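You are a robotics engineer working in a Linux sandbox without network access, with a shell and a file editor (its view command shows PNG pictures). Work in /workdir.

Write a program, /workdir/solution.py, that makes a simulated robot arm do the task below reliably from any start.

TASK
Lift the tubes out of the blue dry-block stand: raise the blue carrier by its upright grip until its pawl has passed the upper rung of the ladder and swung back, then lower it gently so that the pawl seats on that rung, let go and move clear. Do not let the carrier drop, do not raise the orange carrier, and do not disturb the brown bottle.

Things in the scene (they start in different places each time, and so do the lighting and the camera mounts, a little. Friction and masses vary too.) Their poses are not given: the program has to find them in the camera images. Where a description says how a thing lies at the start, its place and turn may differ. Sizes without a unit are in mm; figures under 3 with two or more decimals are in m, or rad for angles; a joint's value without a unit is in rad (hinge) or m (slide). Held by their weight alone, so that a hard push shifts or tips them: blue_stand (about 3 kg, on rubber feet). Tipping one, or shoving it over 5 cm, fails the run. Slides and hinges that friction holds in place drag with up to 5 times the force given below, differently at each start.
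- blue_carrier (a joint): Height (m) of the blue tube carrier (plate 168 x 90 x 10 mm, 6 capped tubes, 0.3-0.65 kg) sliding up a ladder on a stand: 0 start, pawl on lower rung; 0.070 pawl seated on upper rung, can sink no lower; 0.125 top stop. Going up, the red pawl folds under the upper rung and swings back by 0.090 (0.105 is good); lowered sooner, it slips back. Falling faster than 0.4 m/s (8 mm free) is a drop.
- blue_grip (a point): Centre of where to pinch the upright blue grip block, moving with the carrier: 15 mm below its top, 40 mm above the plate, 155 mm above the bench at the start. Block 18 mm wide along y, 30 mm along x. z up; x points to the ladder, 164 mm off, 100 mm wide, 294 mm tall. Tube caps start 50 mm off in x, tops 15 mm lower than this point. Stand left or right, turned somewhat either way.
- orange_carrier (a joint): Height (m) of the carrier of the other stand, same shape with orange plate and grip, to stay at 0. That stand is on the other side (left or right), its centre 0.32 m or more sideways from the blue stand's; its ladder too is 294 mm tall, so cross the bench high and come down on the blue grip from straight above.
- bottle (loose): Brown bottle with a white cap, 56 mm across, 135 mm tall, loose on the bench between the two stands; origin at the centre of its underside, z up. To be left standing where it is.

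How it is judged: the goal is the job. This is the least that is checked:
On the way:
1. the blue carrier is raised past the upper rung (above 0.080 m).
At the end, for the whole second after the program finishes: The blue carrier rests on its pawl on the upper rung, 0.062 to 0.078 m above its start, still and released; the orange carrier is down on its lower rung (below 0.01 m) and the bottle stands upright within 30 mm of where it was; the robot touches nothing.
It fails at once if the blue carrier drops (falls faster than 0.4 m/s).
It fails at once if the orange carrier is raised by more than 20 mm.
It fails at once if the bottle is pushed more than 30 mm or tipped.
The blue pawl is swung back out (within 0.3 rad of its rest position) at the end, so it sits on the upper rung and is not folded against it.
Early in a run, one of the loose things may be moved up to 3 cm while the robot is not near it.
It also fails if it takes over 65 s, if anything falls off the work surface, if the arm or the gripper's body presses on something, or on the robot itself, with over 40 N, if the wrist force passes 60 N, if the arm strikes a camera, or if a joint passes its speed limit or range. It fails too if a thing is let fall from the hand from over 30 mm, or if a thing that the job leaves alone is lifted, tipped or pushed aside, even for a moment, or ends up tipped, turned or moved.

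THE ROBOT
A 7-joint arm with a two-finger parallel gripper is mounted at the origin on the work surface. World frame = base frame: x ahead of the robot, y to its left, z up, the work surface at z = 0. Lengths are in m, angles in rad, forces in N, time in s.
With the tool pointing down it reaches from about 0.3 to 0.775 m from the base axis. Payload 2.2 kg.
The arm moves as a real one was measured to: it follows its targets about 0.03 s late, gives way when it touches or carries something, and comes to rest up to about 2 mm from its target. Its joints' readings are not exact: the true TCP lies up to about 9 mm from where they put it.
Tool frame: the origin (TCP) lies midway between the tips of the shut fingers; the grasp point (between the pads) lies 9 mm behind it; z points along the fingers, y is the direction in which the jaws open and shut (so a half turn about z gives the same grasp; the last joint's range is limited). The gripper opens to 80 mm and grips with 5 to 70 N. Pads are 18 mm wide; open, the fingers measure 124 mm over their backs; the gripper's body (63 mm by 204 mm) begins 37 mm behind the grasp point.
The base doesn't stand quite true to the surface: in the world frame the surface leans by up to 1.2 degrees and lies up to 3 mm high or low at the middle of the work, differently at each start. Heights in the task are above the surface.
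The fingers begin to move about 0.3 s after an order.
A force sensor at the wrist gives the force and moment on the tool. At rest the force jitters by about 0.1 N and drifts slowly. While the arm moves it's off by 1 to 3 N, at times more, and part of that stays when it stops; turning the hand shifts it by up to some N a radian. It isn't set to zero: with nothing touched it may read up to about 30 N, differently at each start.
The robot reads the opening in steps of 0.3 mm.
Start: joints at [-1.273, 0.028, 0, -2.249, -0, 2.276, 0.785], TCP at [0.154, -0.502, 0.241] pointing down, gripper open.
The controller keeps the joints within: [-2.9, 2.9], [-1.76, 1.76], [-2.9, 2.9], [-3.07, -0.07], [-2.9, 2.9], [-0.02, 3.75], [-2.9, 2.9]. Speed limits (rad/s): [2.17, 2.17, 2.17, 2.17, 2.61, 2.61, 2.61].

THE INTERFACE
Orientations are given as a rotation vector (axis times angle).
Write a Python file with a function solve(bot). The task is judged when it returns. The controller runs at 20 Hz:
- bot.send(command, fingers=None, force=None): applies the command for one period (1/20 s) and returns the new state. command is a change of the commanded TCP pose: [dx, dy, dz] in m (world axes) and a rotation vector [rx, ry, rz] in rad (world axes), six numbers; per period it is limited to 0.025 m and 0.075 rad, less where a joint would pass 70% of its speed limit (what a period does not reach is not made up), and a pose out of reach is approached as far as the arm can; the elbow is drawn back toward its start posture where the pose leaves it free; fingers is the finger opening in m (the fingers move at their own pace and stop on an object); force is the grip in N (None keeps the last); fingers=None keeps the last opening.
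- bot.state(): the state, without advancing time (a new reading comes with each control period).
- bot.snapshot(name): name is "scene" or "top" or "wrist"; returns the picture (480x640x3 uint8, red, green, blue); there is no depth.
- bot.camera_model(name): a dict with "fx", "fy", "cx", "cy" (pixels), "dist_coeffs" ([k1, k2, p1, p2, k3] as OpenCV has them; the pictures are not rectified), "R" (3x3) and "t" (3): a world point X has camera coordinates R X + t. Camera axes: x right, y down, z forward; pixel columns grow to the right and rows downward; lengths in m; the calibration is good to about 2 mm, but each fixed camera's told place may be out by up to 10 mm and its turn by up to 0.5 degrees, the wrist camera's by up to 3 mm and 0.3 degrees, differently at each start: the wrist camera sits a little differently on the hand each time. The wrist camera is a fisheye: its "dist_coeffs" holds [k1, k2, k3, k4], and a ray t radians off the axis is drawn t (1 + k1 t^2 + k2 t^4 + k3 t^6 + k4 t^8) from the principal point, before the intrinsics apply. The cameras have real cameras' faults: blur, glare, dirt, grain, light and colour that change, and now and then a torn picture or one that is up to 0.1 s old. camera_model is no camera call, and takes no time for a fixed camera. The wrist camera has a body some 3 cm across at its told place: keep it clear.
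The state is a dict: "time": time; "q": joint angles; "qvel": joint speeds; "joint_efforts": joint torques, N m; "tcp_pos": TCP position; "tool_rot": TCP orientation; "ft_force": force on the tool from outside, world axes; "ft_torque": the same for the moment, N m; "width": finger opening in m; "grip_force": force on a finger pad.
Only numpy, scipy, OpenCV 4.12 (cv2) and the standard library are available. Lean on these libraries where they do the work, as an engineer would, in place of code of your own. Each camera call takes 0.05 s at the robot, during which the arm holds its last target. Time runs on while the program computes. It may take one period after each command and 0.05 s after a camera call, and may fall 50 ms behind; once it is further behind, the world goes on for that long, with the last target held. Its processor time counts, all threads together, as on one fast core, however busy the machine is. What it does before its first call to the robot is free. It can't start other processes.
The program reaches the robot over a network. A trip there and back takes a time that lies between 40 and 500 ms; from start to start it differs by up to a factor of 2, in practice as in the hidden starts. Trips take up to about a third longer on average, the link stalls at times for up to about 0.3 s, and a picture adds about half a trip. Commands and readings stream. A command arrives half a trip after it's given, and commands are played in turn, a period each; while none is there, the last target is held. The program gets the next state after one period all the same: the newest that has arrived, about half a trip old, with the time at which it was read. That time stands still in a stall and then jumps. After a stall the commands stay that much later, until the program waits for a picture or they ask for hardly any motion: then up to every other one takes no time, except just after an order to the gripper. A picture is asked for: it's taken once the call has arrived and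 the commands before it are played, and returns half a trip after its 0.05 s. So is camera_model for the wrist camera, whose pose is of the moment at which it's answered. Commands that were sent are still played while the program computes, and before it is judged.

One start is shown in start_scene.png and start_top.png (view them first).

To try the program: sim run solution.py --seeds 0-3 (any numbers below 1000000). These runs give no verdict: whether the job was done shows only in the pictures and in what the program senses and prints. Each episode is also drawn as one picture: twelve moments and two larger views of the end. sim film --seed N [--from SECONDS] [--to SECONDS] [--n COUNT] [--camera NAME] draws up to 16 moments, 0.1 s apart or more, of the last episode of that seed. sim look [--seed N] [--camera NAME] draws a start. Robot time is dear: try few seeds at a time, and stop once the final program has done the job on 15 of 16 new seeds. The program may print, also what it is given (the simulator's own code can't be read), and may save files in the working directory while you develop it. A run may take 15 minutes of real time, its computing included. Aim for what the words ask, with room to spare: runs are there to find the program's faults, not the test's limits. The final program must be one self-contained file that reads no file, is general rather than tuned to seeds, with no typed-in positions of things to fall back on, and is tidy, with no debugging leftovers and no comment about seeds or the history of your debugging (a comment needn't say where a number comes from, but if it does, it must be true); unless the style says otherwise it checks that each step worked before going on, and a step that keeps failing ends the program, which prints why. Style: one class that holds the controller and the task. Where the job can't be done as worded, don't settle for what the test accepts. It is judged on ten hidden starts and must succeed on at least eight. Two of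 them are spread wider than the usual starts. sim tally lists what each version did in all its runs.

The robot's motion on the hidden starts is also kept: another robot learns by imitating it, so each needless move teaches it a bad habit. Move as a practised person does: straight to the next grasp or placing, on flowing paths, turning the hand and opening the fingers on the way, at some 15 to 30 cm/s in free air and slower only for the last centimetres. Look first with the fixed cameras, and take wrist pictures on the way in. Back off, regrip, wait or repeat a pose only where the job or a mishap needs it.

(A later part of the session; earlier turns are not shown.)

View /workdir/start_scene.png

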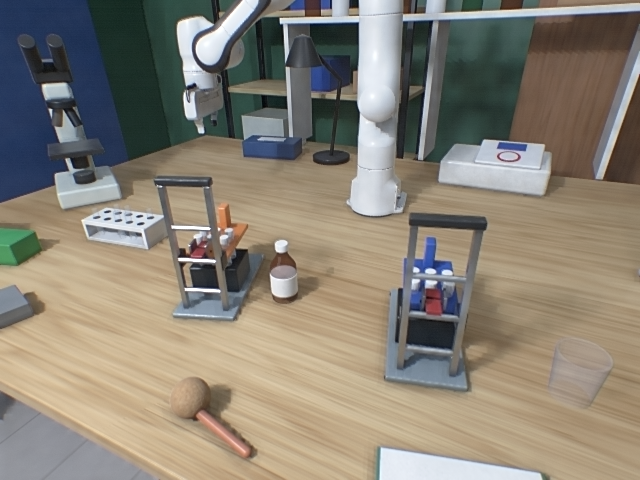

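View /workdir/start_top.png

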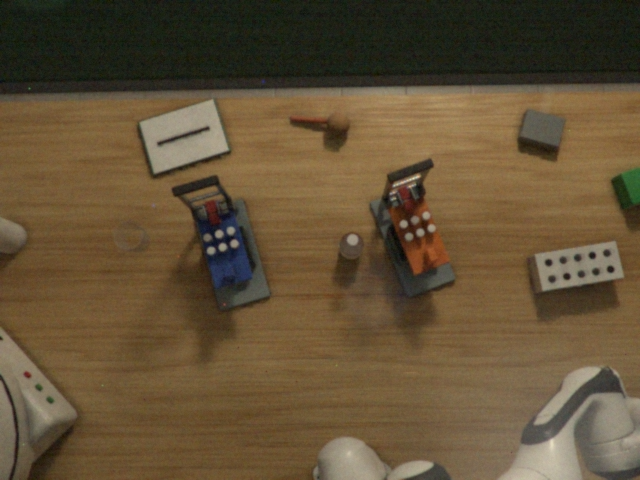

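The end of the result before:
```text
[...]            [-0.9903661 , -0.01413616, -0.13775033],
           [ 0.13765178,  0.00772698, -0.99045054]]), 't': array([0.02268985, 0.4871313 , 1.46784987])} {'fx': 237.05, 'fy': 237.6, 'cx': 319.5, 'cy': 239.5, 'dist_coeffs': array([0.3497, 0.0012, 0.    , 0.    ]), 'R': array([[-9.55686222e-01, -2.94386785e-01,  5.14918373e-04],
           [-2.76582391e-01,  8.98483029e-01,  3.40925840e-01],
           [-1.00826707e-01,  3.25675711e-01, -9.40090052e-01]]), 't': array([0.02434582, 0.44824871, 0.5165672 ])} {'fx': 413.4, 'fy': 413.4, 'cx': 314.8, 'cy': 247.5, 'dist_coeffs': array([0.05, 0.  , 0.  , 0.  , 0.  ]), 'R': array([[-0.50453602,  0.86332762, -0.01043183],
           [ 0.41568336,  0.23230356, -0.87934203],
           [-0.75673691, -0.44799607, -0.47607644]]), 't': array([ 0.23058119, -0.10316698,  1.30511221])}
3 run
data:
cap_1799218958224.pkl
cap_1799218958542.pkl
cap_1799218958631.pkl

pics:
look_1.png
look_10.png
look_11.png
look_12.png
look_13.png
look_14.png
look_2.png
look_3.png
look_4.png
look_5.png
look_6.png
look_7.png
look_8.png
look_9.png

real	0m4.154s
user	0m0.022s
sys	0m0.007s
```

```bash
cd /workdir; cat > t.py <<'E'
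import pickle,glob,numpy as np,cv2
from scipy.spatial.transform import Rotation as Ro
np.set_printoptions(precision=4,suppress=True)
T=[]
for f in sorted(glob.glob('data/cap*')):
    d=pickle.load(open(f,'rb')); s=d['s']; m=d['wrist_m']
    Rt=Ro.from_rotvec(s['tool_rot']).as_matrix(); C=-m['R'].T@m['t']
    print(Rt,Rt.T@(C-s['tcp_pos']),Rt.T@m['R'].T, [-d[n]['R'].T@d[n]['t'] for n in('top_m','scene_m')],sep='\n')
    im=d['top'][...,::-1]; b=im.astype(int); k=(b[...,0]-b[...,2]>30)&(b[...,0]-b[...,1]>20); ys,xs=np.nonzero(k); x,y=int(np.median(xs)),int(np.median(ys))
    T.append(cv2.resize(im[y-90:y+70,x-60:x+60],None,fx=5,fy=5,interpolation=cv2.INTER_CUBIC))
cv2.imwrite('m.png',np.hstack(T))
E
python3 t.py
```

View /workdir/m.png

```text
[[ 0.2934 -0.956  -0.0003]
 [-0.956  -0.2934  0.0011]
 [-0.0011  0.     -1.    ]]
[ 0.073  -0.0251 -0.092 ]
[[ 0.0009 -0.9405 -0.3399]
 [ 1.      0.0007  0.0008]
 [-0.0005 -0.3399  0.9405]]
[array([0.3052, 0.0625, 1.4931]), array([1.1622, 0.4049, 0.5139])]
[[ 0.2935 -0.956  -0.0003]
 [-0.956  -0.2935  0.0011]
 [-0.0011  0.     -1.    ]]
[ 0.073  -0.0251 -0.092 ]
[[ 0.0009 -0.9405 -0.3399]
 [ 1.      0.0007  0.0008]
 [-0.0005 -0.3399  0.9405]]
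[array([0.2766, 0.0095, 1.4938]), array([1.1371, 0.4047, 0.526 ])]
[[ 0.2935 -0.956  -0.0003]
 [-0.956  -0.2935  0.0011]
 [-0.0011 -0.     -1.    ]]
[ 0.073  -0.0251 -0.092 ]
[[ 0.001  -0.9405 -0.3399]
 [ 1.      0.0007  0.0008]
 [-0.0005 -0.3399  0.9405]]
[array([0.28  , 0.0182, 1.5211]), array([1.1468, 0.4096, 0.533 ])]
```

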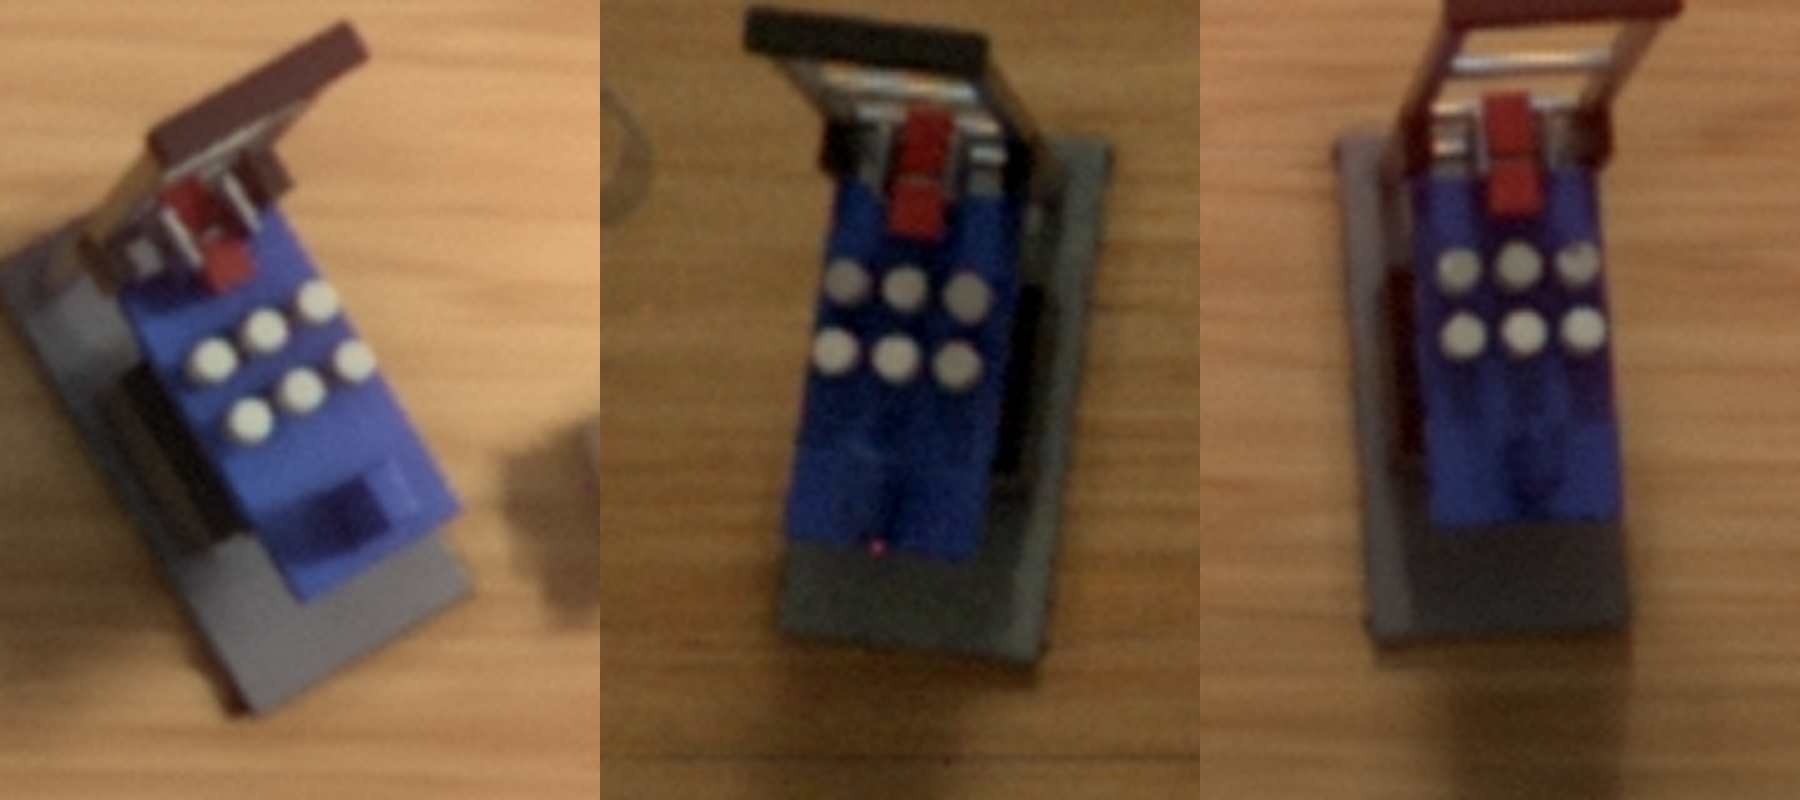

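```bash
cd /workdir; cat > t.py <<'E'
import pickle,glob,numpy as np,cv2
np.set_printoptions(precision=1,suppress=True)
def back(m,uv,z):
    K=np.array([[m['fx'],0,m['cx']],[0,m['fy'],m['cy']],[0,0,1]])
    n=cv2.undistortPoints(np.array(uv,float).reshape(-1,1,2),K,m['dist_coeffs']).reshape(-1,2)
    d=np.c_[n,np.ones(len(n))]@m['R']; C=-m['R'].T@m['t']
    return C+d*((z-C[2])/d[:,2:])
P=[[(250,420),(301,390),(353,360),(212,360),(265,330),(317,299),(303,601),(465,510),(225,265)],
[(835,351),(896,358),(957,366),(846,282),(906,288),(967,297),(785,538),(975,560),(915,215)],
[(1463,336),(1524,332),(1584,328),(1459,270),(1518,266),(1578,262),(1430,527),(1622,515),(1513,190)]]
for i,f in enumerate(sorted(glob.glob('data/cap*'))):
    d=pickle.load(open(f,'rb'))
    im=d['top'][...,::-1]; b=im.astype(int); k=(b[...,0]-b[...,2]>30)&(b[...,0]-b[...,1]>20); ys,xs=np.nonzero(k); x,y=int(np.median(xs)),int(np.median(ys))
    uv=(np.array(P[i])-[600*i,0]+.5)/5-.5+[x-60,y-90]
    W=back(d['top_m'],uv[:6],.14); V=back(d['top_m'],uv[6:8],.115); 
    ex=W[3:].mean(0)-W[:3].mean(0); ex/=np.linalg.norm(ex); ey=np.cross([0,0,1],ex)
    print(W.mean(0)*1000,np.degrees(np.arctan2(ex[1],ex[0]))); print(((np.r_[W,V]-W.mean(0))@np.c_[ex,ey]*1000).T)
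E
python3 t.py
```

```text
[ 550.1 -280.7  140. ] 30.584484751868523
[[ -16.1  -15.9  -15.9   15.9   15.8   16.2  -99.2 -100.6]
 [  27.6    0.2  -27.8   28.3   -0.   -28.3   42.9  -44.3]]
[483.8 286.8 140. ] -6.92892445731105
[[ -15.9  -15.9  -16.2   16.    16.4   15.6 -101.3 -100.7]
 [  28.2   -0.   -28.2   27.9    0.2  -28.1   44.1  -44.2]]
[ 620. -210.  140.] 3.997128024662632
[[ -16.1  -15.7  -15.4   15.4   15.7   16.1 -100.8 -100.1]
 [  28.2   -0.1  -28.1   27.7    0.2  -27.9   46.6  -43.6]]
```

```bash
cd /workdir; cat > solution.py <<'E'
"""Raise the blue tube carrier by its grip and seat its pawl on the upper rung.

The carrier is located by the 2 x 3 grid of its white tube caps: roughly with the top camera,
then finely with the wrist camera from above the grip. While the hand holds the carrier it
yields sideways to the wrist force, so that it follows the ladder and does not shove the stand.
"""
from collections import deque

import cv2
import numpy as np
from scipy.interpolate import CubicSpline
from scipy.optimize import least_squares
from scipy.spatial.transform import Rotation

PERIOD = 0.05
UP = np.array([0.0, 0.0, 1.0])

# The carrier, in the frame of its grip point (x toward the ladder, z up).
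GRIP_HEIGHT = 0.155
GRIP_WIDTH = 0.018
CAP_RADIUS = 0.009
CAP_GRID = np.array([(x, y, 0.0) for x in (-0.016, 0.016) for y in (-0.028, 0.0, 0.028)])
GRID_CENTRE = np.array([0.075, 0.0, -0.015])
LIFT_HEIGHT = 0.105
SEAT_HEIGHT = 0.070

# The hand.
PAD_OFFSET = 0.009
CROSSING_HEIGHT = 0.345
HOVER = 0.075
OPENING = 0.050
GRIP_FORCE = 40.0


class StepFailed(Exception):
    """A step could not be done; the message says why."""


class CarrierLift:
    """The controller and the task."""

    def __init__(self, bot):
        self.bot = bot
        self.state = bot.state()
        self.pos = np.array(self.state["tcp_pos"])
        self.rot = Rotation.from_rotvec(self.state["tool_rot"])

    # ---- Vision ----

    @staticmethod
    def project(camera, points):
        """Pixels of world points."""
        p = points @ camera["R"].T + camera["t"]
        xy = p[..., :2] / np.maximum(p[..., 2:], 1e-3)
        r2 = np.sum(xy * xy, axis=-1, keepdims=True)
        k = camera["dist_coeffs"]
        if len(k) == 4:
            r = np.sqrt(r2) + 1e-9
            t = np.arctan(r)
            xy = xy * t / r * np.polyval([k[3], k[2], k[1], k[0], 1.0], t * t)
        else:
            xy = xy * np.polyval([k[4], k[1], k[0], 1.0], r2)
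        return xy * [camera["fx"], camera["fy"]] + [camera["cx"], camera["cy"]]

    def plan_view(self, image, camera, centre, half, step):
        """The picture laid on the level plane through centre (columns x, rows y), and each cell's place."""
        x, y = np.meshgrid(*(np.arange(-h, h + step / 2, step) for h in half))
        places = centre + np.dstack([x, y, np.zeros_like(x)])
        pixels = self.project(camera, places).astype(np.float32)
        return cv2.remap(image, pixels, None, cv2.INTER_LINEAR).astype(np.float32), places

    @staticmethod
    def caps_at(centre, yaw):
        return centre + Rotation.from_euler("z", yaw).apply(CAP_GRID)

    @staticmethod
    def blueness(view):
        red, green, blue = np.moveaxis(view, -1, 0)
        return (blue - np.maximum(red, green)) / (blue + 20.0)

    def find_plate(self, image, camera):
        """Centres of the plate-sized blue patches within reach, the largest first."""
        step = 0.005
        centre = np.array([0.55, 0.0, GRIP_HEIGHT + GRID_CENTRE[2]])
        view, places = self.plan_view(image, camera, centre, (0.35, 0.65), step)
        mask = (self.blueness(view) > 0.15).astype(np.uint8)
        mask = cv2.morphologyEx(mask, cv2.MORPH_CLOSE, np.ones((5, 5), np.uint8))
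        _, labels, stats, _ = cv2.connectedComponentsWithStats(mask)
        area = stats[:, cv2.CC_STAT_AREA] * step**2
        return [places[labels == i].mean(axis=0) for i in np.argsort(-area) if i and 0.003 < area[i] < 0.03]

    def match_grid(self, image, camera, near, yaws):
        """Best match (centre, yaw, score) of the cap grid around a point."""
        step, half = 0.002, 24
        view, places = self.plan_view(image, camera, near, (0.12, 0.12), step)
        red = np.log(view[..., 0] + 20.0)
        cells = np.dstack(np.meshgrid(*[np.arange(-half, half + 1) * step] * 2))
        best = (near, yaws[0], -1.0)
        for yaw in yaws:
            caps = self.caps_at(np.zeros(3), yaw)[:, :2]
            distance = np.linalg.norm(cells[:, :, None] - caps, axis=-1).min(axis=-1)
            disc = np.clip((CAP_RADIUS - distance) / step + 0.5, 0, 1).astype(np.float32)
            mask = (distance < 1.7 * CAP_RADIUS).astype(np.float32)
            scores = np.nan_to_num(cv2.matchTemplate(red, disc, cv2.TM_CCOEFF_NORMED, mask=mask), posinf=0.0)
            _, score, _, (col, row) = cv2.minMaxLoc(scores)
            if score > best[2]:
                best = (places[row + half, col + half], yaw, score)
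        return best

    # ---- Motion ----

    def step(self, pos, rot=None, **fingers):
        rot = self.rot if rot is None else rot
        command = np.r_[pos - self.pos, (rot * self.rot.inv()).as_rotvec()]
        self.state = self.bot.send(command, **fingers)
        self.pos, self.rot = np.array(pos), rot

    @staticmethod
    def pointing_down(yaw):
        return Rotation.from_euler("xz", [np.pi, yaw])


def solve(bot):
    import pickle, time
    c = CarrierLift(bot)
    d = {'s0': bot.state(), 'w0_m': bot.camera_model('wrist'), 'top': bot.snapshot('top'), 'top_m': bot.camera_model('top')}
    t=time.process_time()
    p = c.find_plate(d['top'], d['top_m'])[0]
    cen, yaw, sc = c.match_grid(d['top'], d['top_m'], p, np.radians(np.arange(-60, 61, 5)))
    print(cen, yaw, sc, time.process_time()-t)
    d['est']=(cen,yaw)
    grip = cen - Rotation.from_euler('z', yaw).apply(GRID_CENTRE)
    def go(p, r, n):
        p0, r0 = c.pos, c.rot; dr=(r*r0.inv()).as_rotvec()
        for i in range(1, n+1):
            s=i/n; s=s*s*(3-2*s); c.step(p0+(p-p0)*s, Rotation.from_rotvec(dr*s)*r0, fingers=0.05)
    R=c.pointing_down(yaw)
    go(np.array([.35,-.38,.35]), c.rot, 20)
    go(np.r_[grip[:2],.35], R, 50)
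    d['w']=[]
    for z in (.27,.23,.2):
        go(np.r_[grip[:2],z], R, 12)
        im=bot.snapshot('wrist'); s=bot.state(); m=bot.camera_model('wrist'); d['w'].append((im,s,m,bot.state(),c.pos)); print(c.pos, s['tcp_pos'],bot.state()['tcp_pos'],s['time'])
    pickle.dump(d,open('/workdir/data/hov_%d.pkl'%(time.time()*1000),'wb'))
E
cp solution.py hov.py; cat > t.py <<'E'
import pickle,glob,numpy as np,cv2,time
from solution import *
c=CarrierLift.__new__(CarrierLift)
m=pickle.load(open(sorted(glob.glob('data/cap*'))[0],'rb'))['top_m']
for f in [f'pics/look_{i}.png' for i in [1,2,3,6,7,8,9,10,11,12,13,14]]+['start_top.png']:
    im=cv2.imread(f)[...,::-1].copy(); t=time.time(); ps=c.find_plate(im,m); t1=time.time()
    print(len(ps),c.match_grid(im,m,ps[0],np.radians(np.arange(-60,61,5))),t1-t,time.time()-t1)
E
python3 t.py
```

```text
1 (array([ 0.55072016, -0.28031898,  0.14      ]), np.float64(0.5235987755982988), 0.7416188716888428) 0.004616498947143555 0.07414102554321289
1 (array([0.48457143, 0.25935526, 0.14      ]), np.float64(-0.08726646259971647), 0.7565099000930786) 0.003296375274658203 0.07539749145507812
1 (array([ 0.64245646, -0.19503166,  0.14      ]), np.float64(0.08726646259971647), 0.8093665838241577) 0.003804445266723633 0.07894706726074219
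1 (array([0.55207921, 0.21817822, 0.14      ]), np.float64(0.08726646259971647), 0.849329948425293) 0.004439115524291992 0.07759809494018555
1 (array([ 0.67129234, -0.28111052,  0.14      ]), np.float64(0.08726646259971647), 0.7595070600509644) 0.004444599151611328 0.07438921928405762
1 (array([0.63023853, 0.16154128, 0.14      ]), np.float64(-0.2617993877991494), 0.802798330783844) 0.0033235549926757812 0.07375025749206543
1 (array([ 0.60648592, -0.0922993 ,  0.14      ]), np.float64(0.08726646259971647), 0.8430718183517456) 0.0028879642486572266 0.07437658309936523
1 (array([0.50624859, 0.18253672, 0.14      ]), np.float64(-0.08726646259971647), 0.8252484798431396) 0.0034842491149902344 0.07732439041137695
1 (array([ 0.5861262 , -0.15058509,  0.14      ]), np.float64(0.2617993877991494), 0.7734254002571106) 0.0046923160552978516 0.07895803451538086
1 (array([0.61327191, 0.10591234, 0.14      ]), np.float64(-0.17453292519943295), 0.8100506067276001) 0.003953456878662109 0.0756523609161377
1 (array([0.54423764, 0.12689734, 0.14      ]), np.float64(-0.17453292519943295), 0.8728278279304504) 0.0034215450286865234 0.07715797424316406
1 (array([ 0.56357713, -0.13032486,  0.14      ]), np.float64(0.17453292519943295), 0.795381486415863) 0.003171682357788086 0.07371807098388672
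1 (array([0.5279391 , 0.27799214, 0.14      ]), np.float64(0.3490658503988659), 0.8482281565666199) 0.004552364349365234 0.0769948959350586
```

```bash
cd /workdir; sim run hov.py --seeds 1,2,11 || sim run hov.py --seeds 1-2; python3 -c "
import cv2,numpy as np,pickle,glob
cv2.imwrite('m.png',np.vstack([np.hstack([w[0][...,::-1] for w in pickle.load(open(f,'rb'))['w']]) for f in sorted(glob.glob('data/hov*'))]))"
```

View /workdir/m.png

```text
seed 1: ran (8.81 s, 0.08 s of it while the program computed)
  peaks (forces smoothed over 0.04 s; joint_speed as a share of its limit): {'wrist_N': 2.84, 'joint_speed': 0.35}
  printed:
    [ 0.54919688 -0.28203704  0.14      ] 0.5235987755982988 0.7416539192199707 0.08060014300000001
    [ 0.48424498 -0.31953704  0.27      ] [ 0.4845085  -0.3199188   0.26890548] [ 0.48443025 -0.31991039  0.2698137 ] 4.95
    [ 0.48424498 -0.31953704  0.23      ] [ 0.48410562 -0.31964298  0.22922205] [ 0.4841262 -0.3196636  0.2294269] 6.05
    [ 0.48424498 -0.31953704  0.2       ] [ 0.48405542 -0.31961036  0.19950557] [ 0.48404367 -0.31963849  0.19951213] 7.2167
seed 2: ran (9.85 s, 0.07 s of it while the program computed)
  peaks (forces smoothed over 0.04 s; joint_speed as a share of its limit): {'wrist_N': 2.24, 'joint_speed': 0.33}
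  printed:
    [0.48463393 0.2869375  0.14      ] -0.08726646259971647 0.7573763728141785 0.08268241500000001
    [0.40991933 0.29347418 0.27      ] [0.4103693  0.29313091 0.26994154] [0.41020546 0.2930211  0.26989129] 5.3417
    [0.40991933 0.29347418 0.23      ] [0.40973517 0.29287908 0.22962475] [0.40973962 0.29288944 0.22963326] 6.7333
    [0.40991933 0.29347418 0.2       ] [0.40967771 0.29288421 0.19979915] [0.40970413 0.29285126 0.19979971] 8.0417
seed 11: ran (8.94 s, 0.08 s of it while the program computed)
  peaks (forces smoothed over 0.04 s; joint_speed as a share of its limit): {'wrist_N': 2.84, 'joint_speed': 0.26}
  printed:
    [0.51642593 0.14833333 0.14      ] -0.17453292519943295 0.8898217678070068 0.08230320600000002
    [0.44256534 0.16135695 0.27      ] [0.44276074 0.16093197 0.26841088] [0.44286868 0.1609204  0.2698222 ] 5.0833
    [0.44256534 0.16135695 0.23      ] [0.44256385 0.16071862 0.22941895] [0.4426238  0.16072294 0.22967679] 6.2417
    [0.44256534 0.16135695 0.2       ] [0.44234929 0.16079351 0.20000308] [0.44234664 0.16078101 0.19999561] 7.325
seed 1 drawn, picture: /workdir/pics/film_6_1.png
seed 2 drawn, picture: /workdir/pics/film_6_2.png
seed 11 drawn, picture: /workdir/pics/film_6_11.png
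3 run
```

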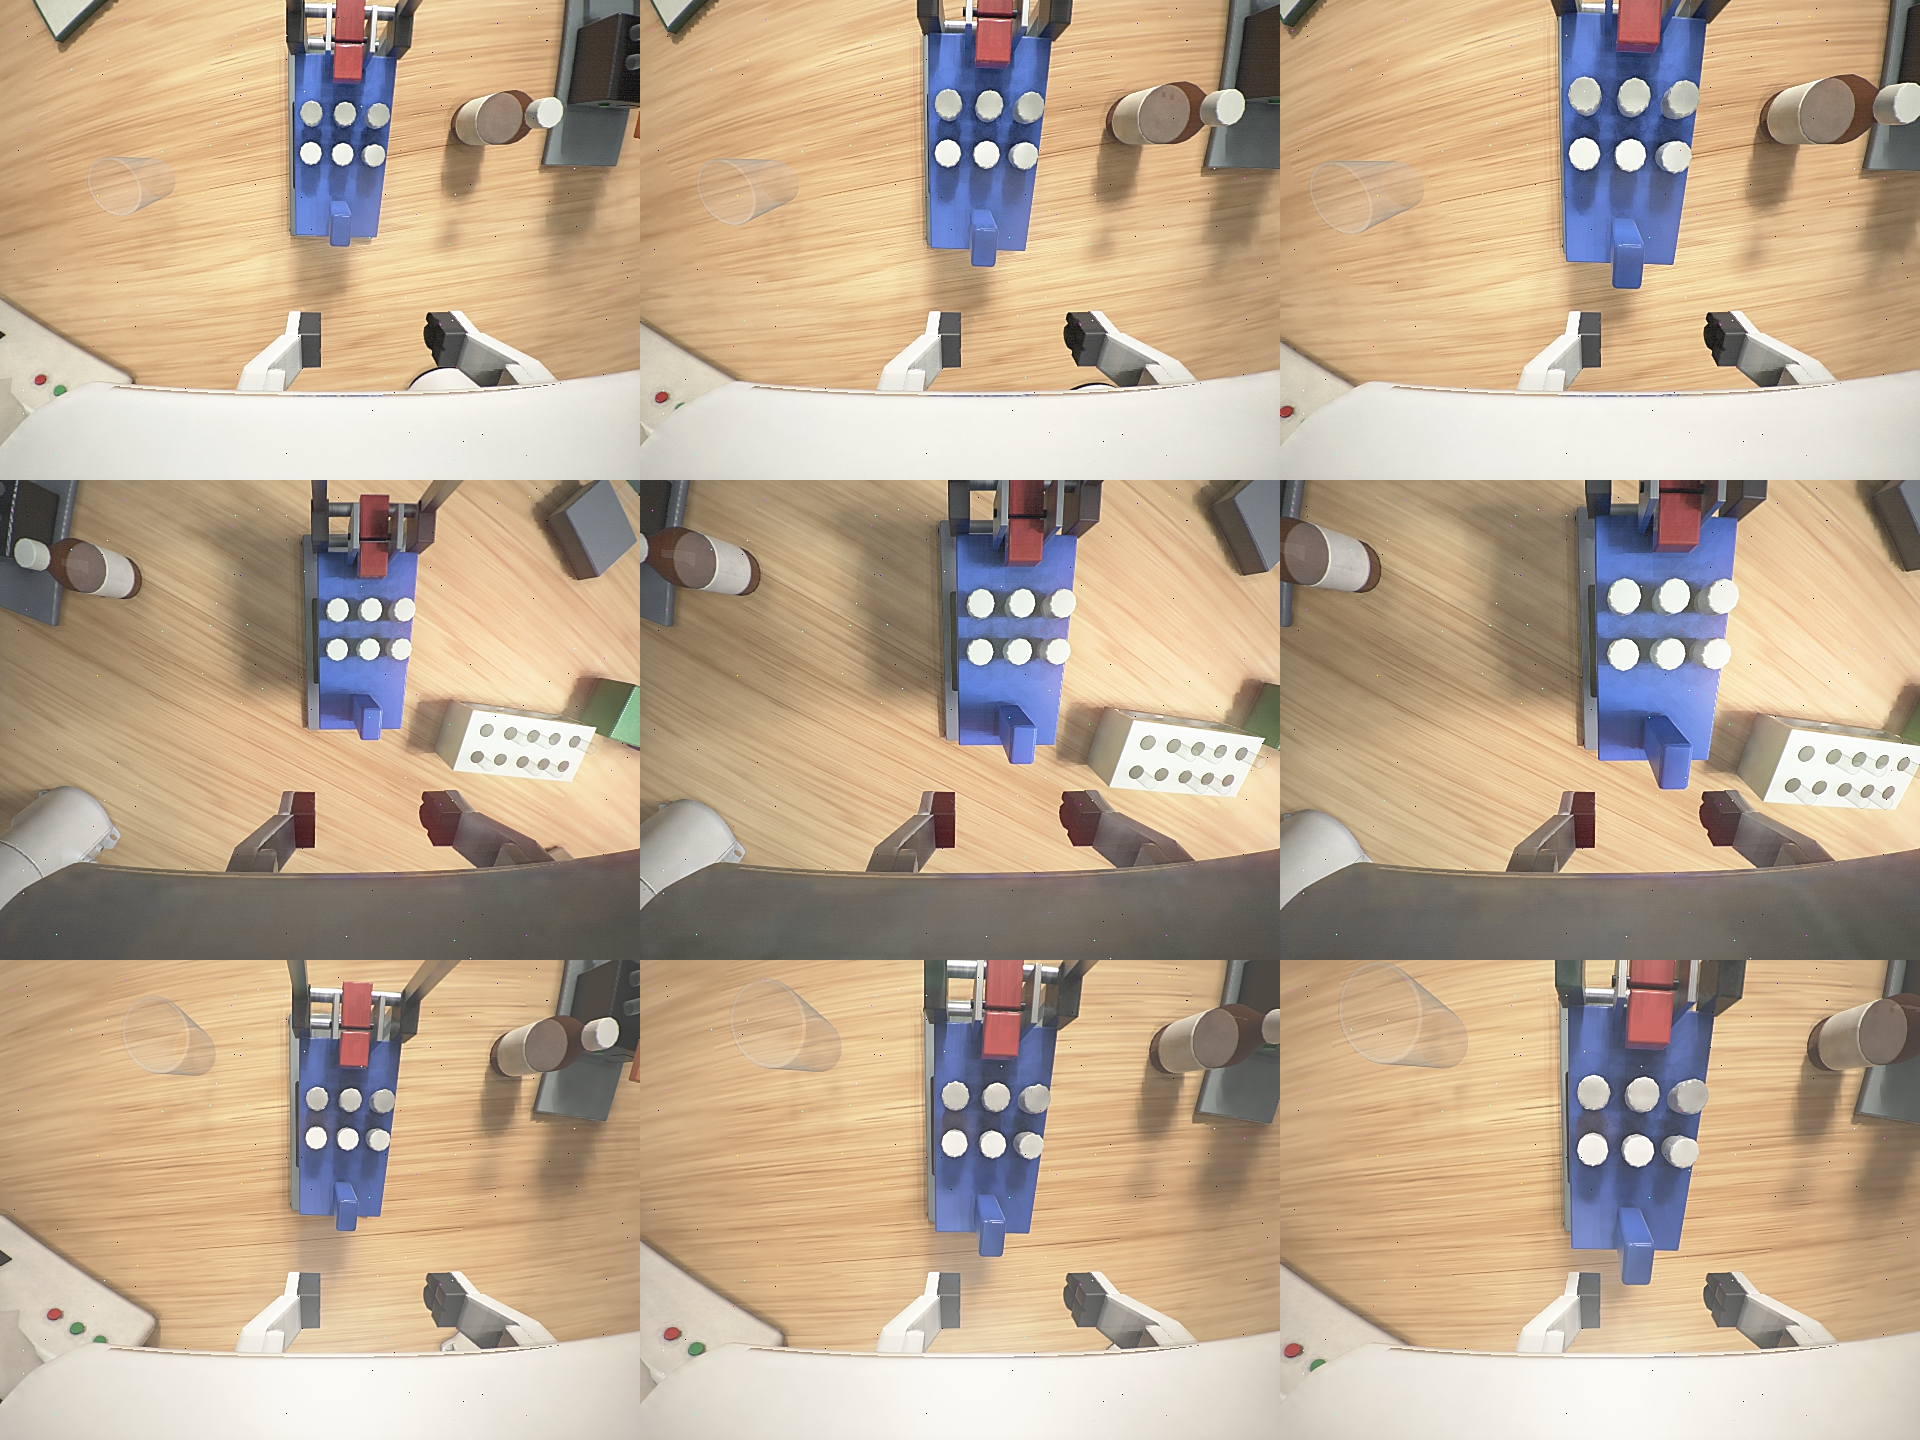

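```bash
cd /workdir; python3 - <<'E'
s=open('solution.py').read()
s=s.replace('''    # ---- Motion ----
''','''    def fit_rims(self, image, camera, centre, yaw, free_height):
        """Fit the grid to the caps' outlines; returns centre, yaw and the share of outline that fits."""
        angle = np.linspace(0, 2 * np.pi, 24, endpoint=False)
        outward = np.c_[np.cos(angle), np.sin(angle), np.zeros_like(angle)]
        eye = -camera["R"].T @ camera["t"]
        red = cv2.GaussianBlur(image[..., 0].astype(np.float32), (0, 0), 0.8)
        pose = np.r_[centre, yaw, CAP_RADIUS]

        def outline(pose):
            caps = self.caps_at(pose[:3], pose[3])[:, None]
            facing_eye = np.sum((eye - caps) * outward, axis=-1, keepdims=True) > 0
            return caps + pose[4] * outward - facing_eye * CAP_DEPTH * UP

        for reach in (0.004, 0.003, 0.002):
            offsets = np.linspace(-reach, reach, 25)
            rays = outline(pose)[:, :, None] + offsets[:, None] * outward[:, None]
            pixels = self.project(camera, rays).reshape(-1, len(offsets), 2).astype(np.float32)
            fall = -np.gradient(cv2.remap(red, pixels, None, cv2.INTER_LINEAR), axis=1)
            index = fall.argmax(axis=1)
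            edges = pixels[np.arange(len(index)), index]
            normals = pixels[:, -1] - pixels[:, 0]
            normals /= np.sum(normals**2, axis=1, keepdims=True) / (2 * reach) + 1e-9
            clear = (fall.max(axis=1) > 0.3 * np.median(fall.max(axis=1))) & (index > 0) & (index < len(offsets) - 1)

            def misfit(pose):
                gap = np.sum((self.project(camera, outline(pose)).reshape(-1, 2) - edges) * normals, axis=1)
                return np.r_[gap * clear, (pose[2] - centre[2]) * (0.0 if free_height else 10.0)]

            fit = least_squares(misfit, pose, loss="soft_l1", f_scale=0.0004, x_scale=[1, 1, 3, 30, 1], max_nfev=8)
            pose = fit.x
        self.dbg=(edges[clear],pose,np.median(np.abs(fit.fun[:-1])))
        return pose[:3], pose[3], np.mean(clear & (np.abs(fit.fun[:-1]) < 0.001))

    # ---- Motion ----
''').replace("CAP_RADIUS = 0.009\n","CAP_RADIUS = 0.009\nCAP_DEPTH = 0.010\n")
open('solution.py','w').write(s)
E
cat > t.py <<'E'
import pickle,glob,numpy as np,cv2,time,sys
import solution
from solution import *
np.set_printoptions(precision=1,suppress=True)
c=CarrierLift.__new__(CarrierLift)
for dep in (0.004,0.007,0.013,0.010):
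  solution.CAP_DEPTH=dep; print(dep)
  rows=[]
  for f in sorted(glob.glob('data/hov*')):
    d=pickle.load(open(f,'rb')); cen,yaw=d['est']; row=[]
    r=c.fit_rims(d['top'],d['top_m'],cen,yaw,False); print('top',r[0]*1000,np.degrees(r[1]).round(1),r[2])
    for im,s,m,s2,p in d['w']:
        t=time.time(); a=c.match_grid(im,m,cen,r[1]+np.radians([-5,0,5]));t1=time.time(); b=c.fit_rims(im,m,a[0],a[1],True)
        print('  ',round(a[2],2),b[0]*1000,np.degrees(b[1]).round(1),round(b[2],2),'r',(c.dbg[1][4]*1000).round(2),(c.dbg[2]*1000).round(2),round(t1-t,3),round(time.time()-t1,3))
        g=b[0]-Rotation.from_euler('z',b[1]).apply(GRID_CENTRE)
        v=cv2.resize(im[60:330,250:470,::-1],None,fx=3,fy=3,interpolation=cv2.INTER_CUBIC)
        T=lambda q:((q-[250,60]+.5)*3-.5).round().astype(int)
        for e in T(c.dbg[0]): cv2.circle(v,tuple(map(int,e)),1,(0,0,255),-1)
        for zz in (.015,-.04):
          cv2.polylines(v,[T(c.project(m,g+Rotation.from_euler('z',b[1]).apply([(x,y,zz) for x,y in((.015,.009),(.015,-.009),(-.015,-.009),(-.015,.009))])))],True,(0,255,0))
        row.append(v)
    rows.append(np.hstack(row))
cv2.imwrite('m.png',np.vstack(rows[:2]))
E
python3 t.py
```

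View /workdir/m.png

```text
0.004
top [516.6 148.8 140. ] -11.8 0.6666666666666666
   0.83 [531.4 150.5 142.5] -11.4 0.95 r 9.03 0.2 0.013 0.013
   0.8 [530.9 151.  141. ] -11.4 0.88 r 9.03 0.19 0.012 0.014
   0.8 [530.2 151.6 139.9] -11.3 0.81 r 9.09 0.22 0.012 0.013
top [ 550.7 -282.   140. ] 30.5 0.5902777777777778
   0.78 [ 559.9 -297.   148.3] 30.8 0.92 r 8.67 0.19 0.011 0.013
   0.76 [ 559.5 -295.9  147. ] 31.0 0.88 r 8.59 0.2 0.012 0.014
   0.74 [ 559.6 -295.3  146.6] 31.1 0.83 r 8.55 0.3 0.011 0.013
top [484.6 287.5 140. ] -7.3 0.5763888888888888
   0.81 [478.6 287.3 147.7] -6.4 0.88 r 9.16 0.23 0.011 0.012
   0.78 [477.4 287.7 147.3] -6.4 0.81 r 9.08 0.22 0.011 0.012
   0.76 [477.1 288.1 146.4] -6.3 0.79 r 9.13 0.29 0.011 0.012
0.007
top [516.9 148.8 140. ] -11.7 0.6458333333333334
   0.83 [531.4 150.4 143.1] -11.4 0.9 r 8.98 0.31 0.011 0.011
   0.81 [530.9 151.  140.7] -11.3 0.83 r 9.06 0.21 0.01 0.012
   0.8 [530.2 151.5 139.3] -11.3 0.76 r 9.17 0.18 0.01 0.012
top [ 550.9 -282.3  140. ] 30.4 0.6319444444444444
   0.78 [ 559.8 -296.9  150.1] 30.9 0.91 r 8.43 0.26 0.01 0.012
   0.76 [ 559.4 -295.8  148.8] 31.0 0.82 r 8.34 0.31 0.01 0.012
   0.74 [ 559.5 -295.3  148.5] 31.2 0.72 r 8.25 0.31 0.011 0.013
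top [484.7 287.9 140. ] -7.4 0.5625
   0.81 [478.5 287.3 147.9] -6.4 0.88 r 9.14 0.26 0.011 0.012
   0.78 [477.4 287.6 146.6] -6.4 0.81 r 9.11 0.24 0.011 0.013
   0.76 [477.  288.1 144.9] -6.3 0.77 r 9.34 0.21 0.011 0.013
0.013
top [517.5 149.1 140. ] -11.8 0.6041666666666666
   0.83 [531.4 150.4 142.5] -11.5 0.85 r 8.98 0.22 0.012 0.015
   0.81 [530.9 150.9 140. ] -11.5 0.86 r 9.15 0.15 0.011 0.014
   0.8 [530.2 151.6 138.5] -11.4 0.83 r 9.26 0.16 0.011 0.013
top [ 551.4 -283.   140. ] 30.6 0.5069444444444444
   0.78 [ 559.7 -296.9  153.1] 30.9 0.74 r 8.03 0.4 0.011 0.013
   0.77 [ 559.4 -295.8  152. ] 30.9 0.64 r 7.93 0.39 0.011 0.014
   0.74 [ 559.6 -295.3  143. ] 31.0 0.6 r 9.15 0.1 0.011 0.014
top [485.  288.2 140. ] -7.2 0.5763888888888888
   0.81 [478.5 287.3 147.6] -6.4 0.85 r 9.16 0.18 0.011 0.013
   0.78 [477.3 287.8 145.3] -6.4 0.81 r 9.26 0.13 0.011 0.013
   0.76 [477.  288.2 145. ] -6.4 0.81 r 9.33 0.17 0.011 0.012
0.01
top [517.2 149.  140. ] -12.0 0.6388888888888888
   0.83 [531.4 150.4 143.2] -11.5 0.89 r 8.92 0.3 0.011 0.012
   0.8 [530.9 150.9 140. ] -11.3 0.84 r 9.16 0.2 0.01 0.012
   0.79 [530.2 151.5 138.4] -11.3 0.8 r 9.3 0.15 0.011 0.012
top [ 551.1 -282.6  140. ] 30.3 0.5069444444444444
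   0.77 [ 559.8 -296.9  151.9] 30.9 0.83 r 8.26 0.33 0.011 0.012
   0.76 [ 559.3 -295.7  150.9] 31.0 0.71 r 8.11 0.37 0.011 0.014
   0.74 [ 559.4 -295.2  150.4] 31.1 0.64 r 7.98 0.34 0.011 0.015
top [484.7 288.  140. ] -7.5 0.5347222222222222
   0.81 [478.6 287.3 147.8] -6.4 0.87 r 9.18 0.22 0.011 0.013
   0.78 [477.4 287.7 146.5] -6.3 0.8 r 9.16 0.23 0.011 0.015
   0.75 [477.  288.1 144.8] -6.3 0.79 r 9.36 0.16 0.011 0.014
```

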